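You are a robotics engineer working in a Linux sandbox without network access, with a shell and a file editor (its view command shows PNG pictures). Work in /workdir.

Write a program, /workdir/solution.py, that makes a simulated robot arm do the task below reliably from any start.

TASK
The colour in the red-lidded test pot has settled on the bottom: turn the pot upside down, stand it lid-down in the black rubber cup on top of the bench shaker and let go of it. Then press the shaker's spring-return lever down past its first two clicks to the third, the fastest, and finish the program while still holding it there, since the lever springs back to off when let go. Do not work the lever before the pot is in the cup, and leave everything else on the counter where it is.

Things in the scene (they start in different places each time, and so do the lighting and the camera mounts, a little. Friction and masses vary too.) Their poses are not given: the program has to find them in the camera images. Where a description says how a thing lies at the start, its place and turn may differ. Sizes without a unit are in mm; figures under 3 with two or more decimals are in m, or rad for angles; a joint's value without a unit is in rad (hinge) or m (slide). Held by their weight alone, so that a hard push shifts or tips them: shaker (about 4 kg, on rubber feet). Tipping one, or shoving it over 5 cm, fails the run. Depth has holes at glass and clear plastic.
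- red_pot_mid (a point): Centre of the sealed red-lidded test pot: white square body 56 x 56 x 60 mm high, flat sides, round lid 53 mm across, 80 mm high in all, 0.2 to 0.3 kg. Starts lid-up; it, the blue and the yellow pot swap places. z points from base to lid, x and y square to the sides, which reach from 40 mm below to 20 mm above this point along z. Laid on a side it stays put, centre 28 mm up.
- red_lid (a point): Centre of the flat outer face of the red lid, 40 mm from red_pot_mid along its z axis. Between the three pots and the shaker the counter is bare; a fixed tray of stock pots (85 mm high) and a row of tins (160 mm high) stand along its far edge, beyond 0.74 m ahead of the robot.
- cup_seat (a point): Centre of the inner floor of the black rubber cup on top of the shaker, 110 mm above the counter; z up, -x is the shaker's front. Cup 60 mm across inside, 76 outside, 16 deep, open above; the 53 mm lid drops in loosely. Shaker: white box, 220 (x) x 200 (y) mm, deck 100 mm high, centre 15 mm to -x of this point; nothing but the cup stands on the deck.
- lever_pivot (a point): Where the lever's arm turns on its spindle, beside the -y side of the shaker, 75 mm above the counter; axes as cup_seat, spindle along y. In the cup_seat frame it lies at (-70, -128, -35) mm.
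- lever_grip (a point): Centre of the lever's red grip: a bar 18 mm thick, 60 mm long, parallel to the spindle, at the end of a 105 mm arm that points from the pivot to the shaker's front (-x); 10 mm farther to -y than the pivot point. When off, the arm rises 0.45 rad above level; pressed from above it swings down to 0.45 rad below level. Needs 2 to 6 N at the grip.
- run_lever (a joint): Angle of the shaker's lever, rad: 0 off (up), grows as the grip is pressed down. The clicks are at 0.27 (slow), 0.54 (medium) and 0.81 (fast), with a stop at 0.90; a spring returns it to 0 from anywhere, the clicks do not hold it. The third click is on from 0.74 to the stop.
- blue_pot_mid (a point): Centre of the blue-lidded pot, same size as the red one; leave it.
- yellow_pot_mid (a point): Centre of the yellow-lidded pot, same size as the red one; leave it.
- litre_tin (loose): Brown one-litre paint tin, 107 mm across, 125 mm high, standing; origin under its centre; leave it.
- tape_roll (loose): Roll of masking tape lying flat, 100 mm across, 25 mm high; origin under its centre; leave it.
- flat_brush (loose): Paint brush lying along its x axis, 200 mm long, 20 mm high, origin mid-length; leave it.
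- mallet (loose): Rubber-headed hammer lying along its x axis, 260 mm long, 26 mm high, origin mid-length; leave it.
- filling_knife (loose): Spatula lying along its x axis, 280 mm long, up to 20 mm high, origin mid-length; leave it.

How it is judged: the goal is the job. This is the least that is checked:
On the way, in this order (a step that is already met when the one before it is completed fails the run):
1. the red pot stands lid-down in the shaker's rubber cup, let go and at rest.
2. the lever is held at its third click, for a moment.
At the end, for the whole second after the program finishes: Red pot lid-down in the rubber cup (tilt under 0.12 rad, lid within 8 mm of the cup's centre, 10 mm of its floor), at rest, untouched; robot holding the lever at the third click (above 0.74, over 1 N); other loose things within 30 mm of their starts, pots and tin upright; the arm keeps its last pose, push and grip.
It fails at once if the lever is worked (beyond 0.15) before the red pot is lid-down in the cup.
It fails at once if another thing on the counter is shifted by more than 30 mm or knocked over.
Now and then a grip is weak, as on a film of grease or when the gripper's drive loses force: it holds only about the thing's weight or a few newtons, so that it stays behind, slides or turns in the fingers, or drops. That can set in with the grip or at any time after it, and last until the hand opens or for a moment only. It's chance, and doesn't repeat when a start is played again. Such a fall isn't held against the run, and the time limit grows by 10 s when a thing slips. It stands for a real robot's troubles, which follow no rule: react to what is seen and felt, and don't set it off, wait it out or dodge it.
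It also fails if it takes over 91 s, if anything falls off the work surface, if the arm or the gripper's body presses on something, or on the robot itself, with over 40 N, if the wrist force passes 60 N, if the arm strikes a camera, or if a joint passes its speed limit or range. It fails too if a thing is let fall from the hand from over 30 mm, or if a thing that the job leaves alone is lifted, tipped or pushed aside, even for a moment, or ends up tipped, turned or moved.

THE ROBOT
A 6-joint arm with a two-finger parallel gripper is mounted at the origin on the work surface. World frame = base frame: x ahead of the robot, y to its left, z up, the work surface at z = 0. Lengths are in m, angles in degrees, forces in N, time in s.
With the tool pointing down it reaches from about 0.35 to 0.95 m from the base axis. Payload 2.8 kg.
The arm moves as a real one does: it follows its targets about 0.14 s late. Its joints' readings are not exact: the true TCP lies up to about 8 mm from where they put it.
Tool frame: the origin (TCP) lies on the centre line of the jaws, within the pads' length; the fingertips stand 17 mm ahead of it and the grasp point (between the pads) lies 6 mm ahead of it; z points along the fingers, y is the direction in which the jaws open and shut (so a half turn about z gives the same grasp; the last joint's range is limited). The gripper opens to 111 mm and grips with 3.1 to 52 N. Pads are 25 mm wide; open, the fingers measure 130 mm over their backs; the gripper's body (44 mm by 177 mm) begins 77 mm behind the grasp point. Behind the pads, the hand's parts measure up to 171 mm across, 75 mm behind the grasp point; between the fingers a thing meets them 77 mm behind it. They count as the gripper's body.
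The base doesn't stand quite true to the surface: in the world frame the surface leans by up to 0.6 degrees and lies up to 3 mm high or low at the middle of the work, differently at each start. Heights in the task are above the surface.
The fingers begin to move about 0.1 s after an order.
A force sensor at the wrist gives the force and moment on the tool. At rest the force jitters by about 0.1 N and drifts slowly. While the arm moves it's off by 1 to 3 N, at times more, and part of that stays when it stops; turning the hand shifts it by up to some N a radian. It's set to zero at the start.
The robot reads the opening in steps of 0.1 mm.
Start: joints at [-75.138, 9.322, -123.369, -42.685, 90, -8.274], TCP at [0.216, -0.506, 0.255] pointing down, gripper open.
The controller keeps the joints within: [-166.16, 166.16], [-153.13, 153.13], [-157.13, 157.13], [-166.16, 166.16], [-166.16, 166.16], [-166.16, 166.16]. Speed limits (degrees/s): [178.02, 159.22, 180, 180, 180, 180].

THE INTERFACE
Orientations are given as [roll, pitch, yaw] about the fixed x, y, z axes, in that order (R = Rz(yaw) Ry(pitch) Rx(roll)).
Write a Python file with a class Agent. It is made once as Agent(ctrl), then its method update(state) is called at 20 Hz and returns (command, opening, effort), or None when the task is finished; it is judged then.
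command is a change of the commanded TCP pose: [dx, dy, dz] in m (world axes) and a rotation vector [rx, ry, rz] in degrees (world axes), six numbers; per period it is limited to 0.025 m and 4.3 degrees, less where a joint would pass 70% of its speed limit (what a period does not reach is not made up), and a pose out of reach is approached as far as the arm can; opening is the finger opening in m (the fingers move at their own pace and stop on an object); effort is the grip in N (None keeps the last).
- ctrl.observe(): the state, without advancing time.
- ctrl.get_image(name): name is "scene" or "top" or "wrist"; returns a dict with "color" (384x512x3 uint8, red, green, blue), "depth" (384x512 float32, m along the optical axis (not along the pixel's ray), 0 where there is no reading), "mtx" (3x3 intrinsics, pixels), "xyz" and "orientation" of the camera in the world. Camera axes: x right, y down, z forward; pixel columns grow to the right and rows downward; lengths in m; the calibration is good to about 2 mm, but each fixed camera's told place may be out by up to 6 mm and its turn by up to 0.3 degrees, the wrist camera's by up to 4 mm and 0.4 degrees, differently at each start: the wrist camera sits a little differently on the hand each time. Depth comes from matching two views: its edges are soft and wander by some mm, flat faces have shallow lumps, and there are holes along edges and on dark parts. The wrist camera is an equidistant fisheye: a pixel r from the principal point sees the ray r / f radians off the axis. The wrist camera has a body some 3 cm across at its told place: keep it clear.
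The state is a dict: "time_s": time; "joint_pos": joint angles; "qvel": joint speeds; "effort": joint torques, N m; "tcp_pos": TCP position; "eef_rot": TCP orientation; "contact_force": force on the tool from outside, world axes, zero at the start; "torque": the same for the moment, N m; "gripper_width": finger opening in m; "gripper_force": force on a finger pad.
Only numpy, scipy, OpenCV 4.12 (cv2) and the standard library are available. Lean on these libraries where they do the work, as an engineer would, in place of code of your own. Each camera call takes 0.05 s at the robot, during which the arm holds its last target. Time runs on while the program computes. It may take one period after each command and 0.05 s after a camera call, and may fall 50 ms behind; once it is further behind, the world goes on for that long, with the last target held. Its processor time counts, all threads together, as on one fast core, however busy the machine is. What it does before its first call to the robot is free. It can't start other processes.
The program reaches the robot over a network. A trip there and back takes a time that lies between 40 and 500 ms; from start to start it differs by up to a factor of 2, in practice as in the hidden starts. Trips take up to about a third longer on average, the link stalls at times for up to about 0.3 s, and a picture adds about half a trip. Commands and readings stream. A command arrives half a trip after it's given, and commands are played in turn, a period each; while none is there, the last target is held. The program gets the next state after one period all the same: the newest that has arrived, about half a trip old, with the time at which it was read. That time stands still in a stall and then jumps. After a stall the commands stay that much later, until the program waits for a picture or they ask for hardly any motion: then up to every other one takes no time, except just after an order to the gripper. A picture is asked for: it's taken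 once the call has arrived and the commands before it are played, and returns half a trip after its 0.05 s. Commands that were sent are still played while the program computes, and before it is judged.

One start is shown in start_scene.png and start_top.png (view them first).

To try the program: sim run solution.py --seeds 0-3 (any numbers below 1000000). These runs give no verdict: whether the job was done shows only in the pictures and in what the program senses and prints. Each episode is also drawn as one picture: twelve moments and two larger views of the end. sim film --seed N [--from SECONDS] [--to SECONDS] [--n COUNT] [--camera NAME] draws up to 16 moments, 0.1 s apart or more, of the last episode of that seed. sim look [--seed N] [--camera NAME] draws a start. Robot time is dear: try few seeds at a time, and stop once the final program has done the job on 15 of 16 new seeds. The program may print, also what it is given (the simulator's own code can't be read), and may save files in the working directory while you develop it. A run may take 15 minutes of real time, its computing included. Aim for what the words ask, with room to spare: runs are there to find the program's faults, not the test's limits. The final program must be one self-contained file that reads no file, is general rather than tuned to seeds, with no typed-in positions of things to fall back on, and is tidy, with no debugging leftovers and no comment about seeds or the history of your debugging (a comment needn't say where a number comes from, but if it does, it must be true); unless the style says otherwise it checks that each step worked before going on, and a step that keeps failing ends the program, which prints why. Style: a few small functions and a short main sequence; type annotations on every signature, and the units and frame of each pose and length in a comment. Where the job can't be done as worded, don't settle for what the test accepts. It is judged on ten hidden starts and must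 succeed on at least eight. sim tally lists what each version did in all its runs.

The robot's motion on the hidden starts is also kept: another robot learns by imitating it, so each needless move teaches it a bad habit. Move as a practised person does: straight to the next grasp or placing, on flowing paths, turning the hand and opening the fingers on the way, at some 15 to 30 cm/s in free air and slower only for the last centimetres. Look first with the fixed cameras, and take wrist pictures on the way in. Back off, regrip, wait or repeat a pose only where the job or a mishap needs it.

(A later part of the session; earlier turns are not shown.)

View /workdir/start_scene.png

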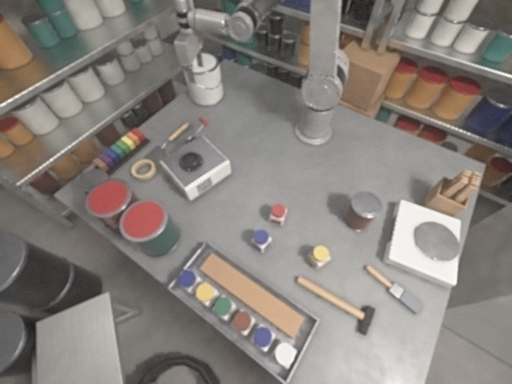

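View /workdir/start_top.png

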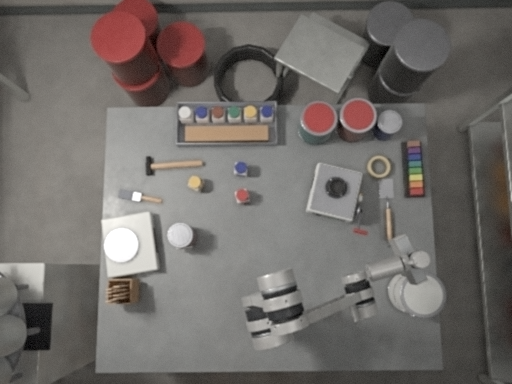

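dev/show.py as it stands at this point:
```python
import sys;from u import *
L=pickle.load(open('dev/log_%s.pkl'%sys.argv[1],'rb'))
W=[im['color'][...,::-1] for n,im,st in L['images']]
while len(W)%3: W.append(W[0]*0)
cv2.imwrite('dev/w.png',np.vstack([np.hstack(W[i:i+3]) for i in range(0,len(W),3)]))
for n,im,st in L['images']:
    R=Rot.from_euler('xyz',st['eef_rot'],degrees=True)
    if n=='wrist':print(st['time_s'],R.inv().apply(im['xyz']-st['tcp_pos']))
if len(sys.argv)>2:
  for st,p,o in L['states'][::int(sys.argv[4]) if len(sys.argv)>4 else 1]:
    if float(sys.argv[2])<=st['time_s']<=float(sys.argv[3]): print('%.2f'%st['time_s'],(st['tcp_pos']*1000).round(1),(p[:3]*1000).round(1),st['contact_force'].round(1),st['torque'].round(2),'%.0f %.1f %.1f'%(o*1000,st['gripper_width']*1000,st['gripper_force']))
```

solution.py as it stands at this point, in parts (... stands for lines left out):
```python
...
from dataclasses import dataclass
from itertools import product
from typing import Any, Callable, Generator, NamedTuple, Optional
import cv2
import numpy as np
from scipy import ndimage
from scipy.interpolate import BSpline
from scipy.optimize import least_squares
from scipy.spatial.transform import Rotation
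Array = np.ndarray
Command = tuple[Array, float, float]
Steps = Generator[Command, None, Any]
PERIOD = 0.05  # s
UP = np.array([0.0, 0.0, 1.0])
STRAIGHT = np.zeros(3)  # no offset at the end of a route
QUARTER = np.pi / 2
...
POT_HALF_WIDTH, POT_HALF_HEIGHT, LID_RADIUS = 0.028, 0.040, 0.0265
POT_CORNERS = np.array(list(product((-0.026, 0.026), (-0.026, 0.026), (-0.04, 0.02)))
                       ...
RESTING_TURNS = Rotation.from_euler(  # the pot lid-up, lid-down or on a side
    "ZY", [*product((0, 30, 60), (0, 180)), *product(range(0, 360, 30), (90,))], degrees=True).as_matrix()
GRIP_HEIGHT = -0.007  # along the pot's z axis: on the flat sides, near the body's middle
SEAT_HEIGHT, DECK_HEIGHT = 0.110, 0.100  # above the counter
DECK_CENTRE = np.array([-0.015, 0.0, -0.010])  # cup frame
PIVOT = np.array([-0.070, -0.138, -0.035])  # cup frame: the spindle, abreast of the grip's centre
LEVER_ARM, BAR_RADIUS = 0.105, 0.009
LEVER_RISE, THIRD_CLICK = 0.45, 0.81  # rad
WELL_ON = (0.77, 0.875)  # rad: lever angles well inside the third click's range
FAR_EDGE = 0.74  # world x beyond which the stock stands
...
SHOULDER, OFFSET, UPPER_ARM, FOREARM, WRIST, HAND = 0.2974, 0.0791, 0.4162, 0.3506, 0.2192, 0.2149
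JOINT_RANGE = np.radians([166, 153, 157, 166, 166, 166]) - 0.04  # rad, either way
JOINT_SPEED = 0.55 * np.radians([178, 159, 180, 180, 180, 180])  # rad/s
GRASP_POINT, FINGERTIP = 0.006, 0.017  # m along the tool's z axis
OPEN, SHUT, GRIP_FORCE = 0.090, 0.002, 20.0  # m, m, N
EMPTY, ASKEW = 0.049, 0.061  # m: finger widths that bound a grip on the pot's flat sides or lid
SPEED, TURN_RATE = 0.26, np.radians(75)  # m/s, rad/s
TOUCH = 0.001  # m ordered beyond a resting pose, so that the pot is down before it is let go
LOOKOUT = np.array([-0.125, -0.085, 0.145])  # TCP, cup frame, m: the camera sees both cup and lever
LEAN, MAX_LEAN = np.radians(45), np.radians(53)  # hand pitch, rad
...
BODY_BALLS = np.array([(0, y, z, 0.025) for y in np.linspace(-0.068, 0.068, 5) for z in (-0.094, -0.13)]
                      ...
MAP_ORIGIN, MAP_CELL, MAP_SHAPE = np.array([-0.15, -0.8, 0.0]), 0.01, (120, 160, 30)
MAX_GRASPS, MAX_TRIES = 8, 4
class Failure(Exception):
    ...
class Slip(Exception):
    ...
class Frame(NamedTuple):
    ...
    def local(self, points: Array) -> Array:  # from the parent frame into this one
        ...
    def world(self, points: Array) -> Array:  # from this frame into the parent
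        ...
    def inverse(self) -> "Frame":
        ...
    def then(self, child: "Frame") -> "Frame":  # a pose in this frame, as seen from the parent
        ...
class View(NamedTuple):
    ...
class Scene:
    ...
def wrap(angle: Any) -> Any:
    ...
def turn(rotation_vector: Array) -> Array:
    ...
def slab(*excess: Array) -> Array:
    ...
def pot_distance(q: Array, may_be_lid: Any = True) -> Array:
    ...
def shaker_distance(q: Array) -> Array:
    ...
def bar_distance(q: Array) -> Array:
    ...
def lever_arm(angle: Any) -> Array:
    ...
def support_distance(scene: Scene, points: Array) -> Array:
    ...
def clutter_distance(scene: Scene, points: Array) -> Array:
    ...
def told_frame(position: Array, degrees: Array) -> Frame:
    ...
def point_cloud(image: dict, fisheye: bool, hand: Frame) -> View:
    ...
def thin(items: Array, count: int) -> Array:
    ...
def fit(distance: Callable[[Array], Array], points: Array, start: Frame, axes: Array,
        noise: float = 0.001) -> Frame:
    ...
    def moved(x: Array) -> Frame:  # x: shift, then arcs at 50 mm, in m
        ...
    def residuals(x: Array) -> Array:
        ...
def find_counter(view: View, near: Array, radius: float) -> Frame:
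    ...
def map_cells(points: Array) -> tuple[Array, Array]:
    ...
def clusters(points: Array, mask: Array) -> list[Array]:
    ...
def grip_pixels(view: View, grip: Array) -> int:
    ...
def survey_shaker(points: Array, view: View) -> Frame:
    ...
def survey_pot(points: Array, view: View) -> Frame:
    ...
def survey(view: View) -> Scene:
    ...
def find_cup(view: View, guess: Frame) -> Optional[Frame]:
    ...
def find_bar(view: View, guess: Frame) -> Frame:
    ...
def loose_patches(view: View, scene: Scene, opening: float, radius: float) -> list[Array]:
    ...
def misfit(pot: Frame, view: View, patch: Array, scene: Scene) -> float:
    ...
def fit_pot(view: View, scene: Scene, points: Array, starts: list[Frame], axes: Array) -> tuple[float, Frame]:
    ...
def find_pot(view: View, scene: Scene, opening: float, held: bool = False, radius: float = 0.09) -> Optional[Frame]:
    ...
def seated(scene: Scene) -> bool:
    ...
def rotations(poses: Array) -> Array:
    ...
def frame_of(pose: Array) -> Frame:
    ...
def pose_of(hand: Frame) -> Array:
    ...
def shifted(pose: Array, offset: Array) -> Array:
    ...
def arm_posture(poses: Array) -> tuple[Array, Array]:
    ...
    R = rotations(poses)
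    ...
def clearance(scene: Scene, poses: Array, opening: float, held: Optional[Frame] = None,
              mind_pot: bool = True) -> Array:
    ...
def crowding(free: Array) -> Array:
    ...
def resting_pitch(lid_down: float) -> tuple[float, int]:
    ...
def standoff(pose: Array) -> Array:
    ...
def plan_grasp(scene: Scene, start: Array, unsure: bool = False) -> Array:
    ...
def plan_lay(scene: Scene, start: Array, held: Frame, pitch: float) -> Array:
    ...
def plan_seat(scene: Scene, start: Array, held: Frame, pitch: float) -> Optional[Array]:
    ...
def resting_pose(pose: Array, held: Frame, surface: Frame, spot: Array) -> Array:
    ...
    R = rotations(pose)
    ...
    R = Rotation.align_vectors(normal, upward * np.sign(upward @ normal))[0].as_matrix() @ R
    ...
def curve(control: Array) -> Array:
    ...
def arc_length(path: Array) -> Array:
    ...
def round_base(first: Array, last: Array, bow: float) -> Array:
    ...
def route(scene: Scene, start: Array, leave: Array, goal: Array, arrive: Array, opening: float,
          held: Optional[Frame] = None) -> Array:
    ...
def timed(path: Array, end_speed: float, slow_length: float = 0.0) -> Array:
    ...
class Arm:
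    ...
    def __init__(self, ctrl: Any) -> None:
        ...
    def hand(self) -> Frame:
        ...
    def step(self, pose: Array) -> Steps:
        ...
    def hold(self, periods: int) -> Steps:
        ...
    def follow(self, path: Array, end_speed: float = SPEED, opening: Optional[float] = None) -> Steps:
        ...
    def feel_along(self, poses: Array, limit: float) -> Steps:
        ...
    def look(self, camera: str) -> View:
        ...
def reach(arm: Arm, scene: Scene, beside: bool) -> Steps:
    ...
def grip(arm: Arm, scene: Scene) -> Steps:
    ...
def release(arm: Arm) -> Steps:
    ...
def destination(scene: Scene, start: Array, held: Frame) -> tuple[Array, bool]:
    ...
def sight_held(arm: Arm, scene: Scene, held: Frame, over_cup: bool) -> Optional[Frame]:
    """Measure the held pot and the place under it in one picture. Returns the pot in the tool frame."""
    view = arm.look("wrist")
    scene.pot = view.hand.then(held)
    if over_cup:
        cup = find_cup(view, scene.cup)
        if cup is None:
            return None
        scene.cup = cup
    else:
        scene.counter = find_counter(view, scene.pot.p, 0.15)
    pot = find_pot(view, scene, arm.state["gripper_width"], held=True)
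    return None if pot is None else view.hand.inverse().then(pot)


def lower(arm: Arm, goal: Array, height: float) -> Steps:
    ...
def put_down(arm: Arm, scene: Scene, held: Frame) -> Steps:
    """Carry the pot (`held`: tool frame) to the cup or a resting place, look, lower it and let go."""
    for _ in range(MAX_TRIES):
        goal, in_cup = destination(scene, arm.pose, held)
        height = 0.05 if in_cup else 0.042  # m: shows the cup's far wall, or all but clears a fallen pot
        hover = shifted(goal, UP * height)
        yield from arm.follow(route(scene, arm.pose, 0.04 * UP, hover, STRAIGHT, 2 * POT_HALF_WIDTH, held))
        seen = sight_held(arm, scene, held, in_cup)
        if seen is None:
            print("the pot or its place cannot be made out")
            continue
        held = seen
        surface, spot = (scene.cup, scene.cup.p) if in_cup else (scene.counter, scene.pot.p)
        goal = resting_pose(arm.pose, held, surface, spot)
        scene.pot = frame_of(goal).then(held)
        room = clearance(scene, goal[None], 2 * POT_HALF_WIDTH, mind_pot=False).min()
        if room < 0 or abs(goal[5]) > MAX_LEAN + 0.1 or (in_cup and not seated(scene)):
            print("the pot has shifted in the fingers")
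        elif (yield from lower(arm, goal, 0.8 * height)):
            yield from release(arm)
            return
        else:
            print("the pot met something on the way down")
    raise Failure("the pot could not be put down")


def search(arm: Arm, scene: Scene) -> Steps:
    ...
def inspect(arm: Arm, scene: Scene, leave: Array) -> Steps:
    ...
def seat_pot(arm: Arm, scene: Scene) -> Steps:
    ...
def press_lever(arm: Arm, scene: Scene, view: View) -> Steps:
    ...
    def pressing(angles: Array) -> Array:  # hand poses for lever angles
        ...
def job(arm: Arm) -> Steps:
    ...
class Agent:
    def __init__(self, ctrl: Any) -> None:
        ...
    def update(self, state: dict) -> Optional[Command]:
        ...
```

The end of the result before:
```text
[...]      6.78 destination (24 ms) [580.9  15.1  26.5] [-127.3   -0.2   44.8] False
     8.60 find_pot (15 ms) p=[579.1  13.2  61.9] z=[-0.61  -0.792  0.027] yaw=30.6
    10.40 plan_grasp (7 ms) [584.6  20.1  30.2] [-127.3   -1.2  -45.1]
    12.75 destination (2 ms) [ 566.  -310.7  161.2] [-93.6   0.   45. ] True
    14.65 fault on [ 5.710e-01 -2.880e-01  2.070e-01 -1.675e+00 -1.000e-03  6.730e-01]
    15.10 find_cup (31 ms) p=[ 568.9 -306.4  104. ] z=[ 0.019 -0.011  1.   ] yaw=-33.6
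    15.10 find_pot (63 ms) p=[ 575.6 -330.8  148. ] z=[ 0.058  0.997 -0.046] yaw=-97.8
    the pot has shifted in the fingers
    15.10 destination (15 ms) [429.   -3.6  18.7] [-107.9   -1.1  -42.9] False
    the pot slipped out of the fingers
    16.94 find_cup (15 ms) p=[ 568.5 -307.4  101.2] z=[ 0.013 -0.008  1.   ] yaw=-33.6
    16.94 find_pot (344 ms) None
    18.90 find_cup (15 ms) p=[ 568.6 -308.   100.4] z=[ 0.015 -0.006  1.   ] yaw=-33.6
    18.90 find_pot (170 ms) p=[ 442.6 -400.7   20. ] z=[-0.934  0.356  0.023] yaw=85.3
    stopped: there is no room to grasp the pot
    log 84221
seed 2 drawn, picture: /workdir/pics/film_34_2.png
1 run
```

```bash
cd /workdir && python3 dev/show.py 84221
```

View /workdir/dev/w.png

```text
0.2667 [ 0.08   -0.0025 -0.1459]
4.6333 [ 0.0796 -0.0027 -0.1441]
8.9917 [ 0.0807 -0.0022 -0.1456]
15.4667 [ 0.0785 -0.003  -0.1445]
17.45 [ 0.0832 -0.002  -0.1459]
19.3667 [ 0.08   -0.0024 -0.1452]
```

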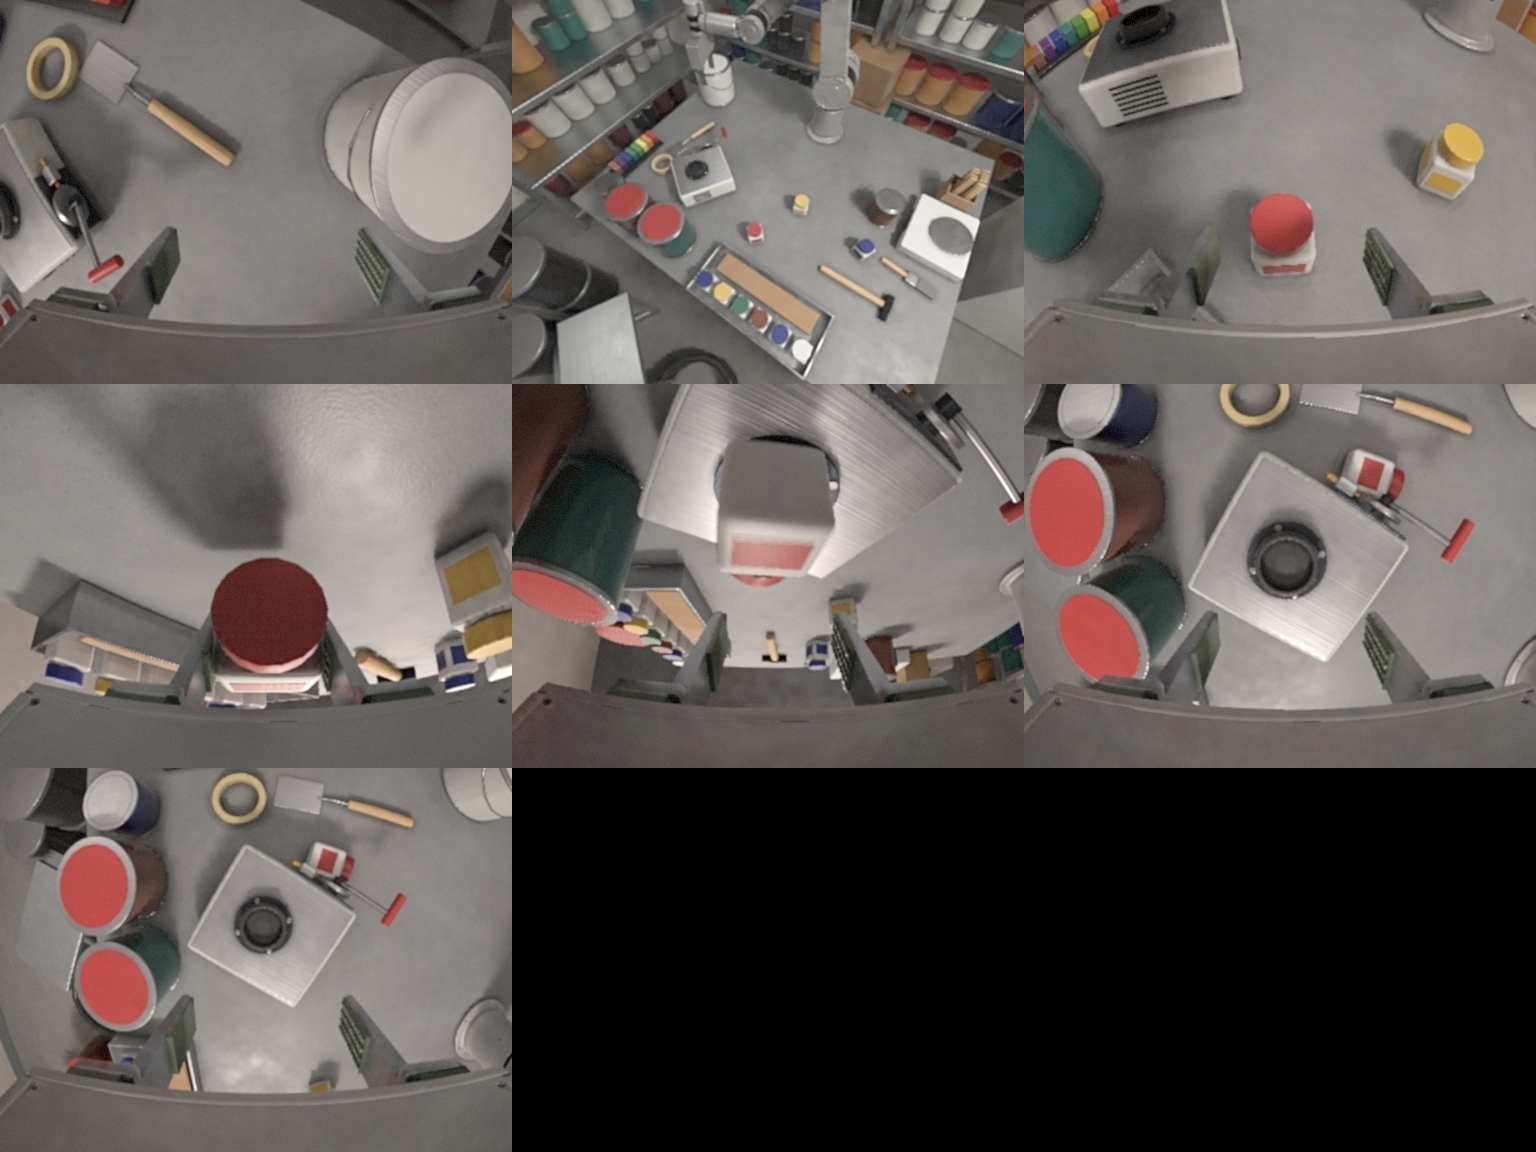

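```bash
cd /workdir && python3 - <<'E'
s=open('solution.py').read()
a='''    return None if pot is None else view.hand.inverse().then(pot)
'''
b='''    if pot is None or pot_distance(pot.local(view.hand.p)) > 0.005:
        return None
    return view.hand.inverse().then(pot)
'''
assert a in s
s=s.replace(a,b).replace('print("the pot or its place cannot be made out")','print("the picture does not show the pot in the hand over its place")')
open('solution.py','w').write(s)
E
sim run solution.py --seeds 100-103
```

```text
seed 100: ran (22.68 s, 0.17 s of it while the program computed)
  peaks (forces smoothed over 0.04 s; joint_speed as a share of its limit): {'wrist_N': 12.28, 'joint_speed': 0.54}
  printed:
    done: the pot is in the cup and the lever is held at 0.83 rad
seed 101: ran (23.78 s, 0.24 s of it while the program computed)
  peaks (forces smoothed over 0.04 s; joint_speed as a share of its limit): {'wrist_N': 11.44, 'joint_speed': 0.42}
  printed:
    done: the pot is in the cup and the lever is held at 0.81 rad
seed 102: ran (29.63 s, 0.43 s of it while the program computed)
  peaks (forces smoothed over 0.04 s; joint_speed as a share of its limit): {'wrist_N': 10.74, 'joint_speed': 0.55}
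  printed:
    the pot slipped out of the fingers
    done: the pot is in the cup and the lever is held at 0.87 rad
seed 103: ran (23.58 s, 0.19 s of it while the program computed)
  peaks (forces smoothed over 0.04 s; joint_speed as a share of its limit): {'wrist_N': 11.44, 'joint_speed': 0.55}
  printed:
    done: the pot is in the cup and the lever is held at 0.82 rad
seed 100 drawn, picture: /workdir/pics/film_38_100.png
seed 101 drawn, picture: /workdir/pics/film_38_101.png
seed 102 drawn, picture: /workdir/pics/film_38_102.png
seed 103 drawn, picture: /workdir/pics/film_38_103.png
4 run
```

View /workdir/pics/film_38_102.png

```bash
cd /workdir && sim run solution.py --seeds 104-109
```

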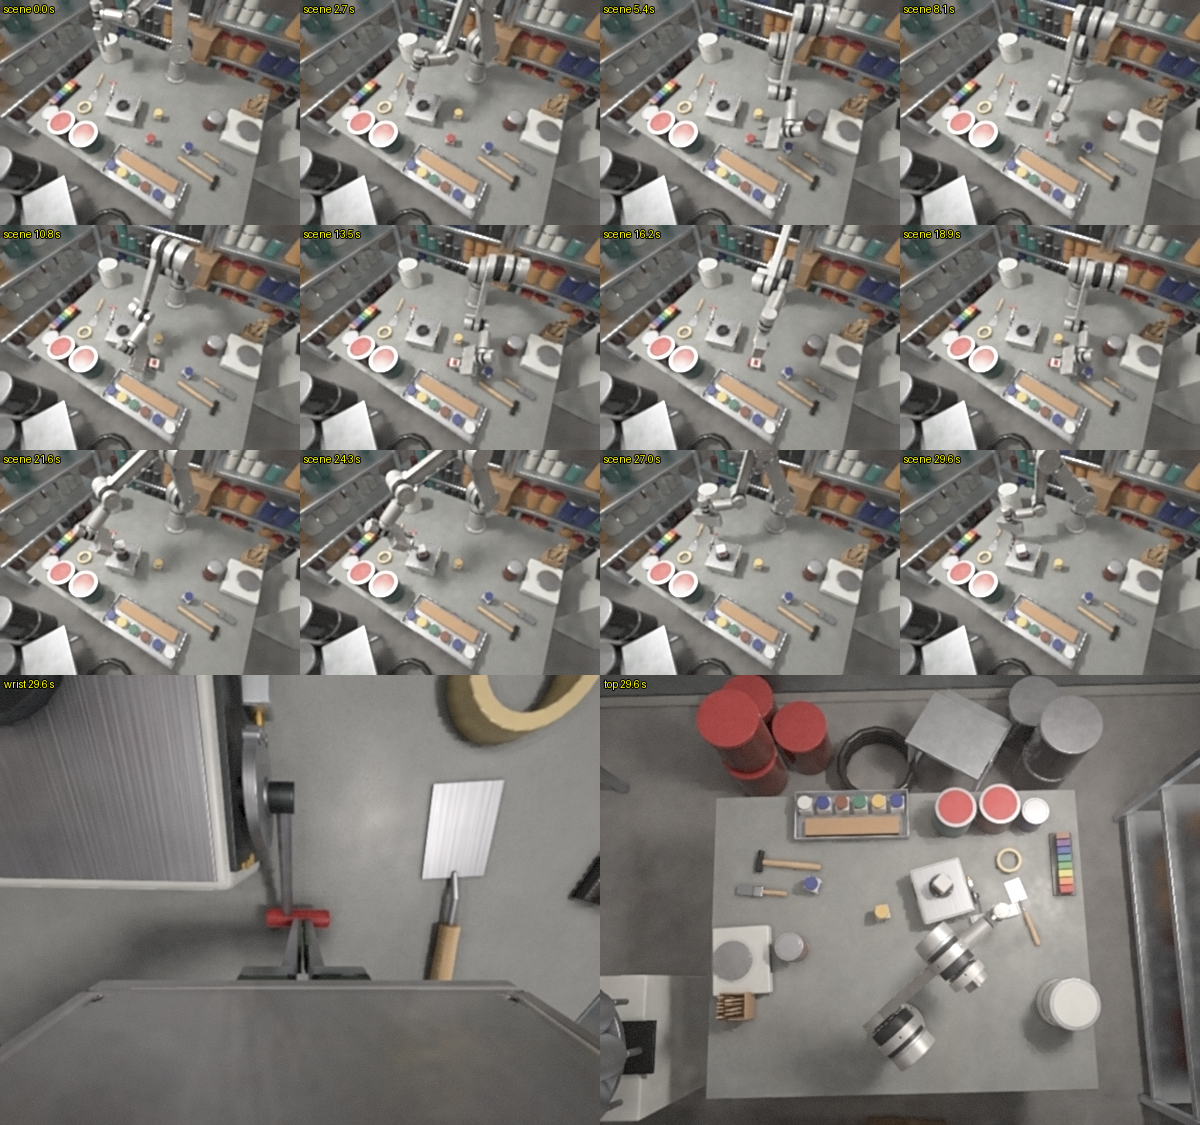

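```text
seed 104: ran (23.91 s, 0.19 s of it while the program computed)
  peaks (forces smoothed over 0.04 s; joint_speed as a share of its limit): {'wrist_N': 12.18, 'joint_speed': 0.55}
  printed:
    done: the pot is in the cup and the lever is held at 0.82 rad
seed 105: ran (23.17 s, 0.13 s of it while the program computed)
  peaks (forces smoothed over 0.04 s; joint_speed as a share of its limit): {'wrist_N': 12.48, 'joint_speed': 0.41}
  printed:
    done: the pot is in the cup and the lever is held at 0.82 rad
seed 106: ran (27.41 s, 0.18 s of it while the program computed)
  peaks (forces smoothed over 0.04 s; joint_speed as a share of its limit): {'wrist_N': 13.84, 'joint_speed': 0.55}
  printed:
    done: the pot is in the cup and the lever is held at 0.82 rad
seed 107: ran (22.84 s, 0.14 s of it while the program computed)
  peaks (forces smoothed over 0.04 s; joint_speed as a share of its limit): {'wrist_N': 11.86, 'joint_speed': 0.55}
  printed:
    done: the pot is in the cup and the lever is held at 0.86 rad
seed 108: ran (23.35 s, 0.12 s of it while the program computed)
  peaks (forces smoothed over 0.04 s; joint_speed as a share of its limit): {'wrist_N': 11.76, 'joint_speed': 0.55}
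  printed:
    done: the pot is in the cup and the lever is held at 0.82 rad
seed 109: ran (23.97 s, 0.22 s of it while the program computed)
  peaks (forces smoothed over 0.04 s; joint_speed as a share of its limit): {'wrist_N': 11.94, 'joint_speed': 0.55}
  printed:
    done: the pot is in the cup and the lever is held at 0.82 rad
seed 104 drawn, picture: /workdir/pics/film_44_104.png
seed 105 drawn, picture: /workdir/pics/film_44_105.png
seed 106 drawn, picture: /workdir/pics/film_44_106.png
seed 107 drawn, picture: /workdir/pics/film_44_107.png
seed 108 drawn, picture: /workdir/pics/film_44_108.png
seed 109 drawn, picture: /workdir/pics/film_44_109.png
6 run
```

```bash
cd /workdir && sim run solution.py --seeds 110-115 | grep -v drawn; python3 - <<'E'
import cv2,glob,numpy as np
O=[];T=[]
for s in range(100,116):
    I=cv2.imread(glob.glob('pics/film_*_%d.png'%s)[0]);a=I[:225,:300];b=I[450:675,900:1200]
    d=np.dstack([cv2.cvtColor(x,cv2.COLOR_BGR2GRAY) for x in (a,a,b)])
    O.append(cv2.resize(d[45:215,35:275],None,fx=2,fy=2,interpolation=cv2.INTER_CUBIC))
    T.append(cv2.resize(I[675+100:675+330,600+100:600+520],(480,263)))
g=lambda O:np.vstack([np.hstack(O[i:i+4]) for i in range(0,16,4)])
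cv2.imwrite('dev/diff.png',g(O));cv2.imwrite('dev/ends.png',g(T))
E
```

View /workdir/pics/film_44_106.png

View /workdir/dev/diff.png

View /workdir/dev/ends.png

```text
seed 110: ran (25.43 s, 0.19 s of it while the program computed)
  peaks (forces smoothed over 0.04 s; joint_speed as a share of its limit): {'wrist_N': 14.88, 'joint_speed': 0.55}
  printed:
    done: the pot is in the cup and the lever is held at 0.81 rad
seed 111: ran (31.33 s, 0.37 s of it while the program computed)
  peaks (forces smoothed over 0.04 s; joint_speed as a share of its limit): {'wrist_N': 13.52, 'joint_speed': 0.54}
  printed:
    the pot slipped out of the fingers
    done: the pot is in the cup and the lever is held at 0.82 rad
seed 112: ran (23.06 s, 0.18 s of it while the program computed)
  peaks (forces smoothed over 0.04 s; joint_speed as a share of its limit): {'wrist_N': 15.14, 'joint_speed': 0.54}
  printed:
    done: the pot is in the cup and the lever is held at 0.81 rad
seed 113: ran (29.39 s, 0.39 s of it while the program computed)
  peaks (forces smoothed over 0.04 s; joint_speed as a share of its limit): {'wrist_N': 10.72, 'joint_speed': 0.55}
  printed:
    the pot slipped out of the fingers
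    done: the pot is in the cup and the lever is held at 0.84 rad
seed 114: ran (23.5 s, 0.14 s of it while the program computed)
  peaks (forces smoothed over 0.04 s; joint_speed as a share of its limit): {'wrist_N': 10.78, 'joint_speed': 0.54}
  printed:
    done: the pot is in the cup and the lever is held at 0.85 rad
seed 115: ran (25.37 s, 0.24 s of it while the program computed)
  peaks (forces smoothed over 0.04 s; joint_speed as a share of its limit): {'wrist_N': 12.2, 'joint_speed': 0.55}
  printed:
    done: the pot is in the cup and the lever is held at 0.83 rad
6 run
```

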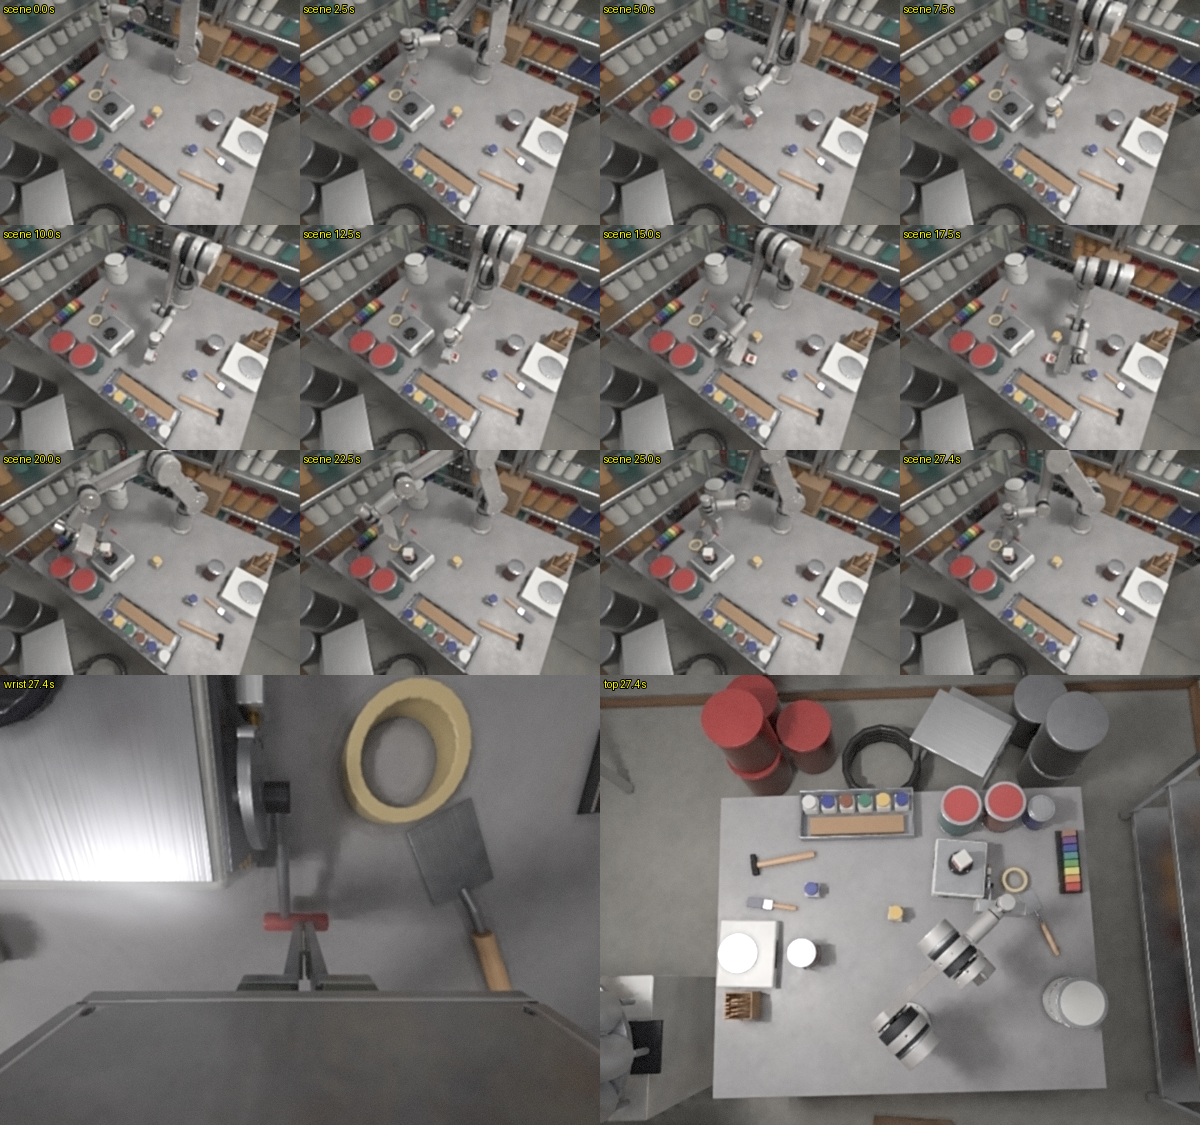

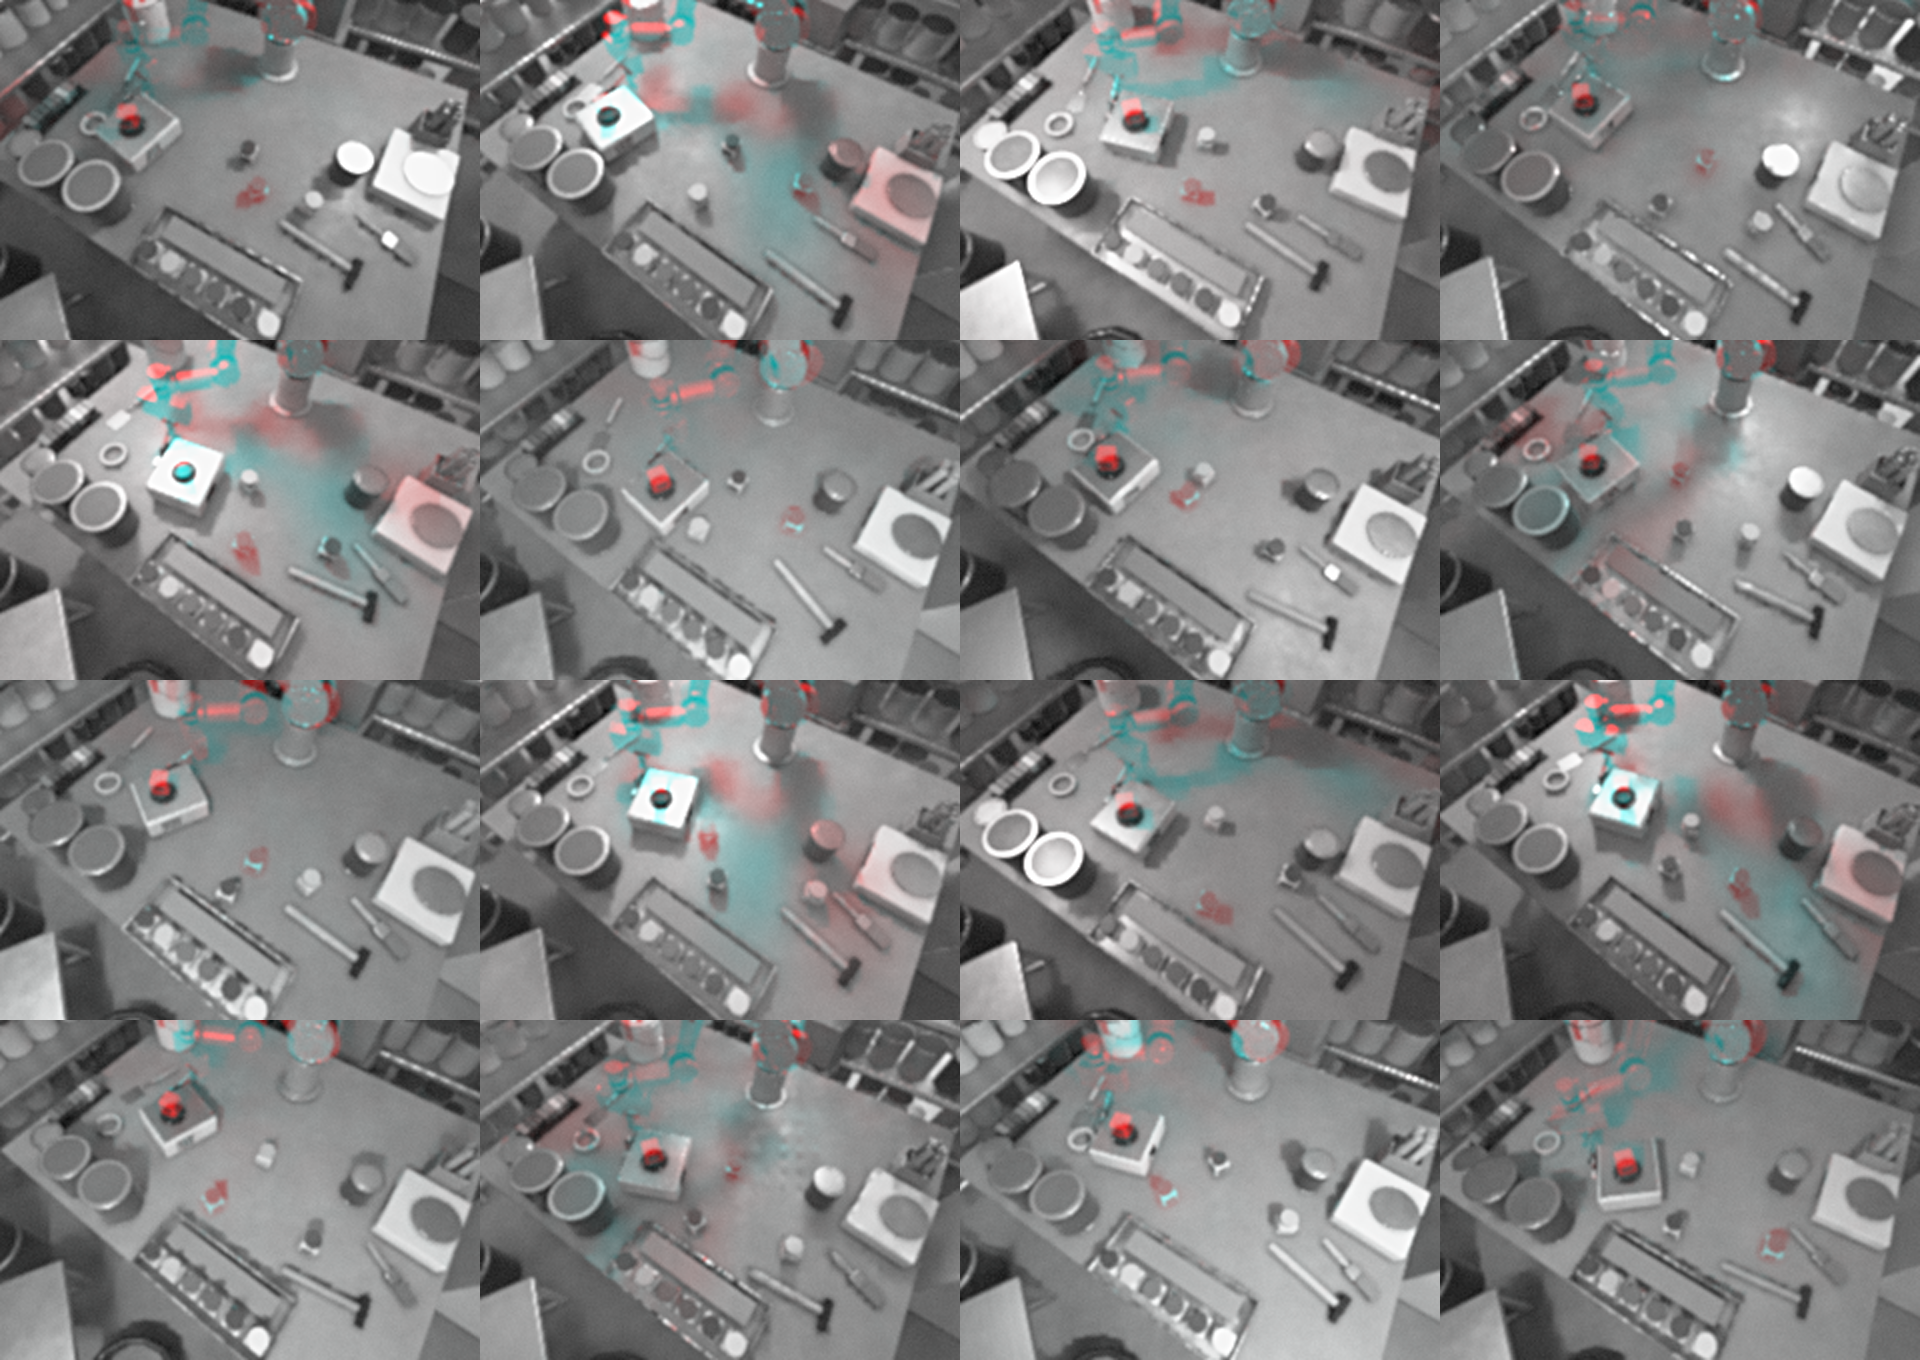

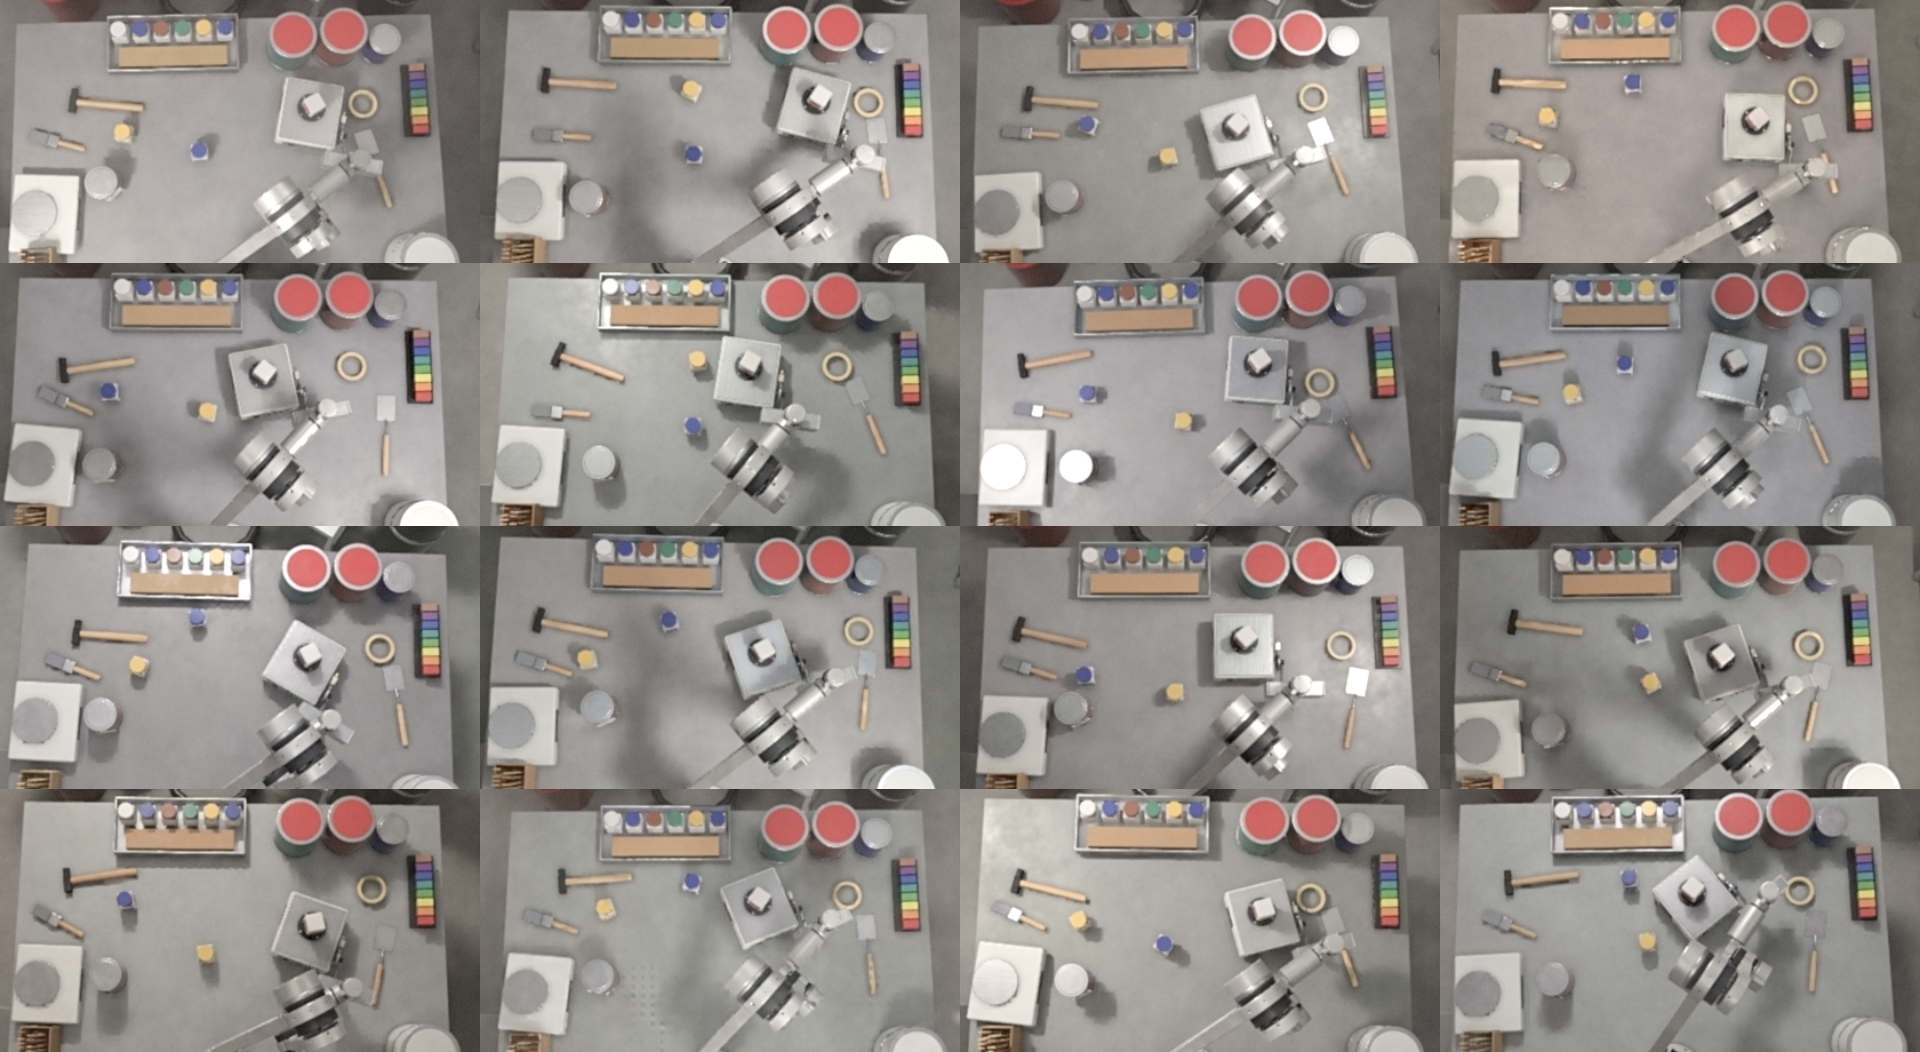

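```bash
cd /workdir && sim tally | tail -12; rm -rf __pycache__; grep -nE "open\(|pickle|seed|debug" solution.py; wc -l solution.py
```

```text
version 1, dev/probe.py: 1 runs, on seeds 0; peak wrist force 1 N, highest fall 0 mm, largest shift of a thing to be left alone 0 mm
version 2, dev/logged.py: 1 runs, on seeds 0; peak wrist force 10 N, highest fall 1 mm, largest shift of a thing to be left alone 0 mm
version 3, dev/logged.py: 3 runs, on seeds 1-3; peak wrist force 14 N, highest fall 0 mm, largest shift of a thing to be left alone 0 mm
version 4, dev/logged.py: 2 runs, on seeds 4-5; peak wrist force 46 N, highest fall 89 mm, largest shift of a thing to be left alone 0 mm
version 5, dev/logged.py: 3 runs, on seeds 6-8; peak wrist force 12 N, highest fall 0 mm, largest shift of a thing to be left alone 0 mm
version 6, dev/snap.py: 20 runs, on seeds 9-28; peak wrist force 0 N, highest fall 0 mm, largest shift of a thing to be left alone 0 mm
version 7, dev/logged.py: 2 runs, on seeds 6,8; peak wrist force 14 N, highest fall 113 mm, largest shift of a thing to be left alone 0 mm
version 8, dev/logged.py: 2 runs, on seeds 1-2; peak wrist force 12 N, highest fall 30 mm, largest shift of a thing to be left alone 20 mm
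version 9, solution.py as it stands: 16 runs, on seeds 100-115; peak wrist force 15 N, highest fall 0 mm, largest shift of a thing to be left alone 0 mm
862 solution.py
```

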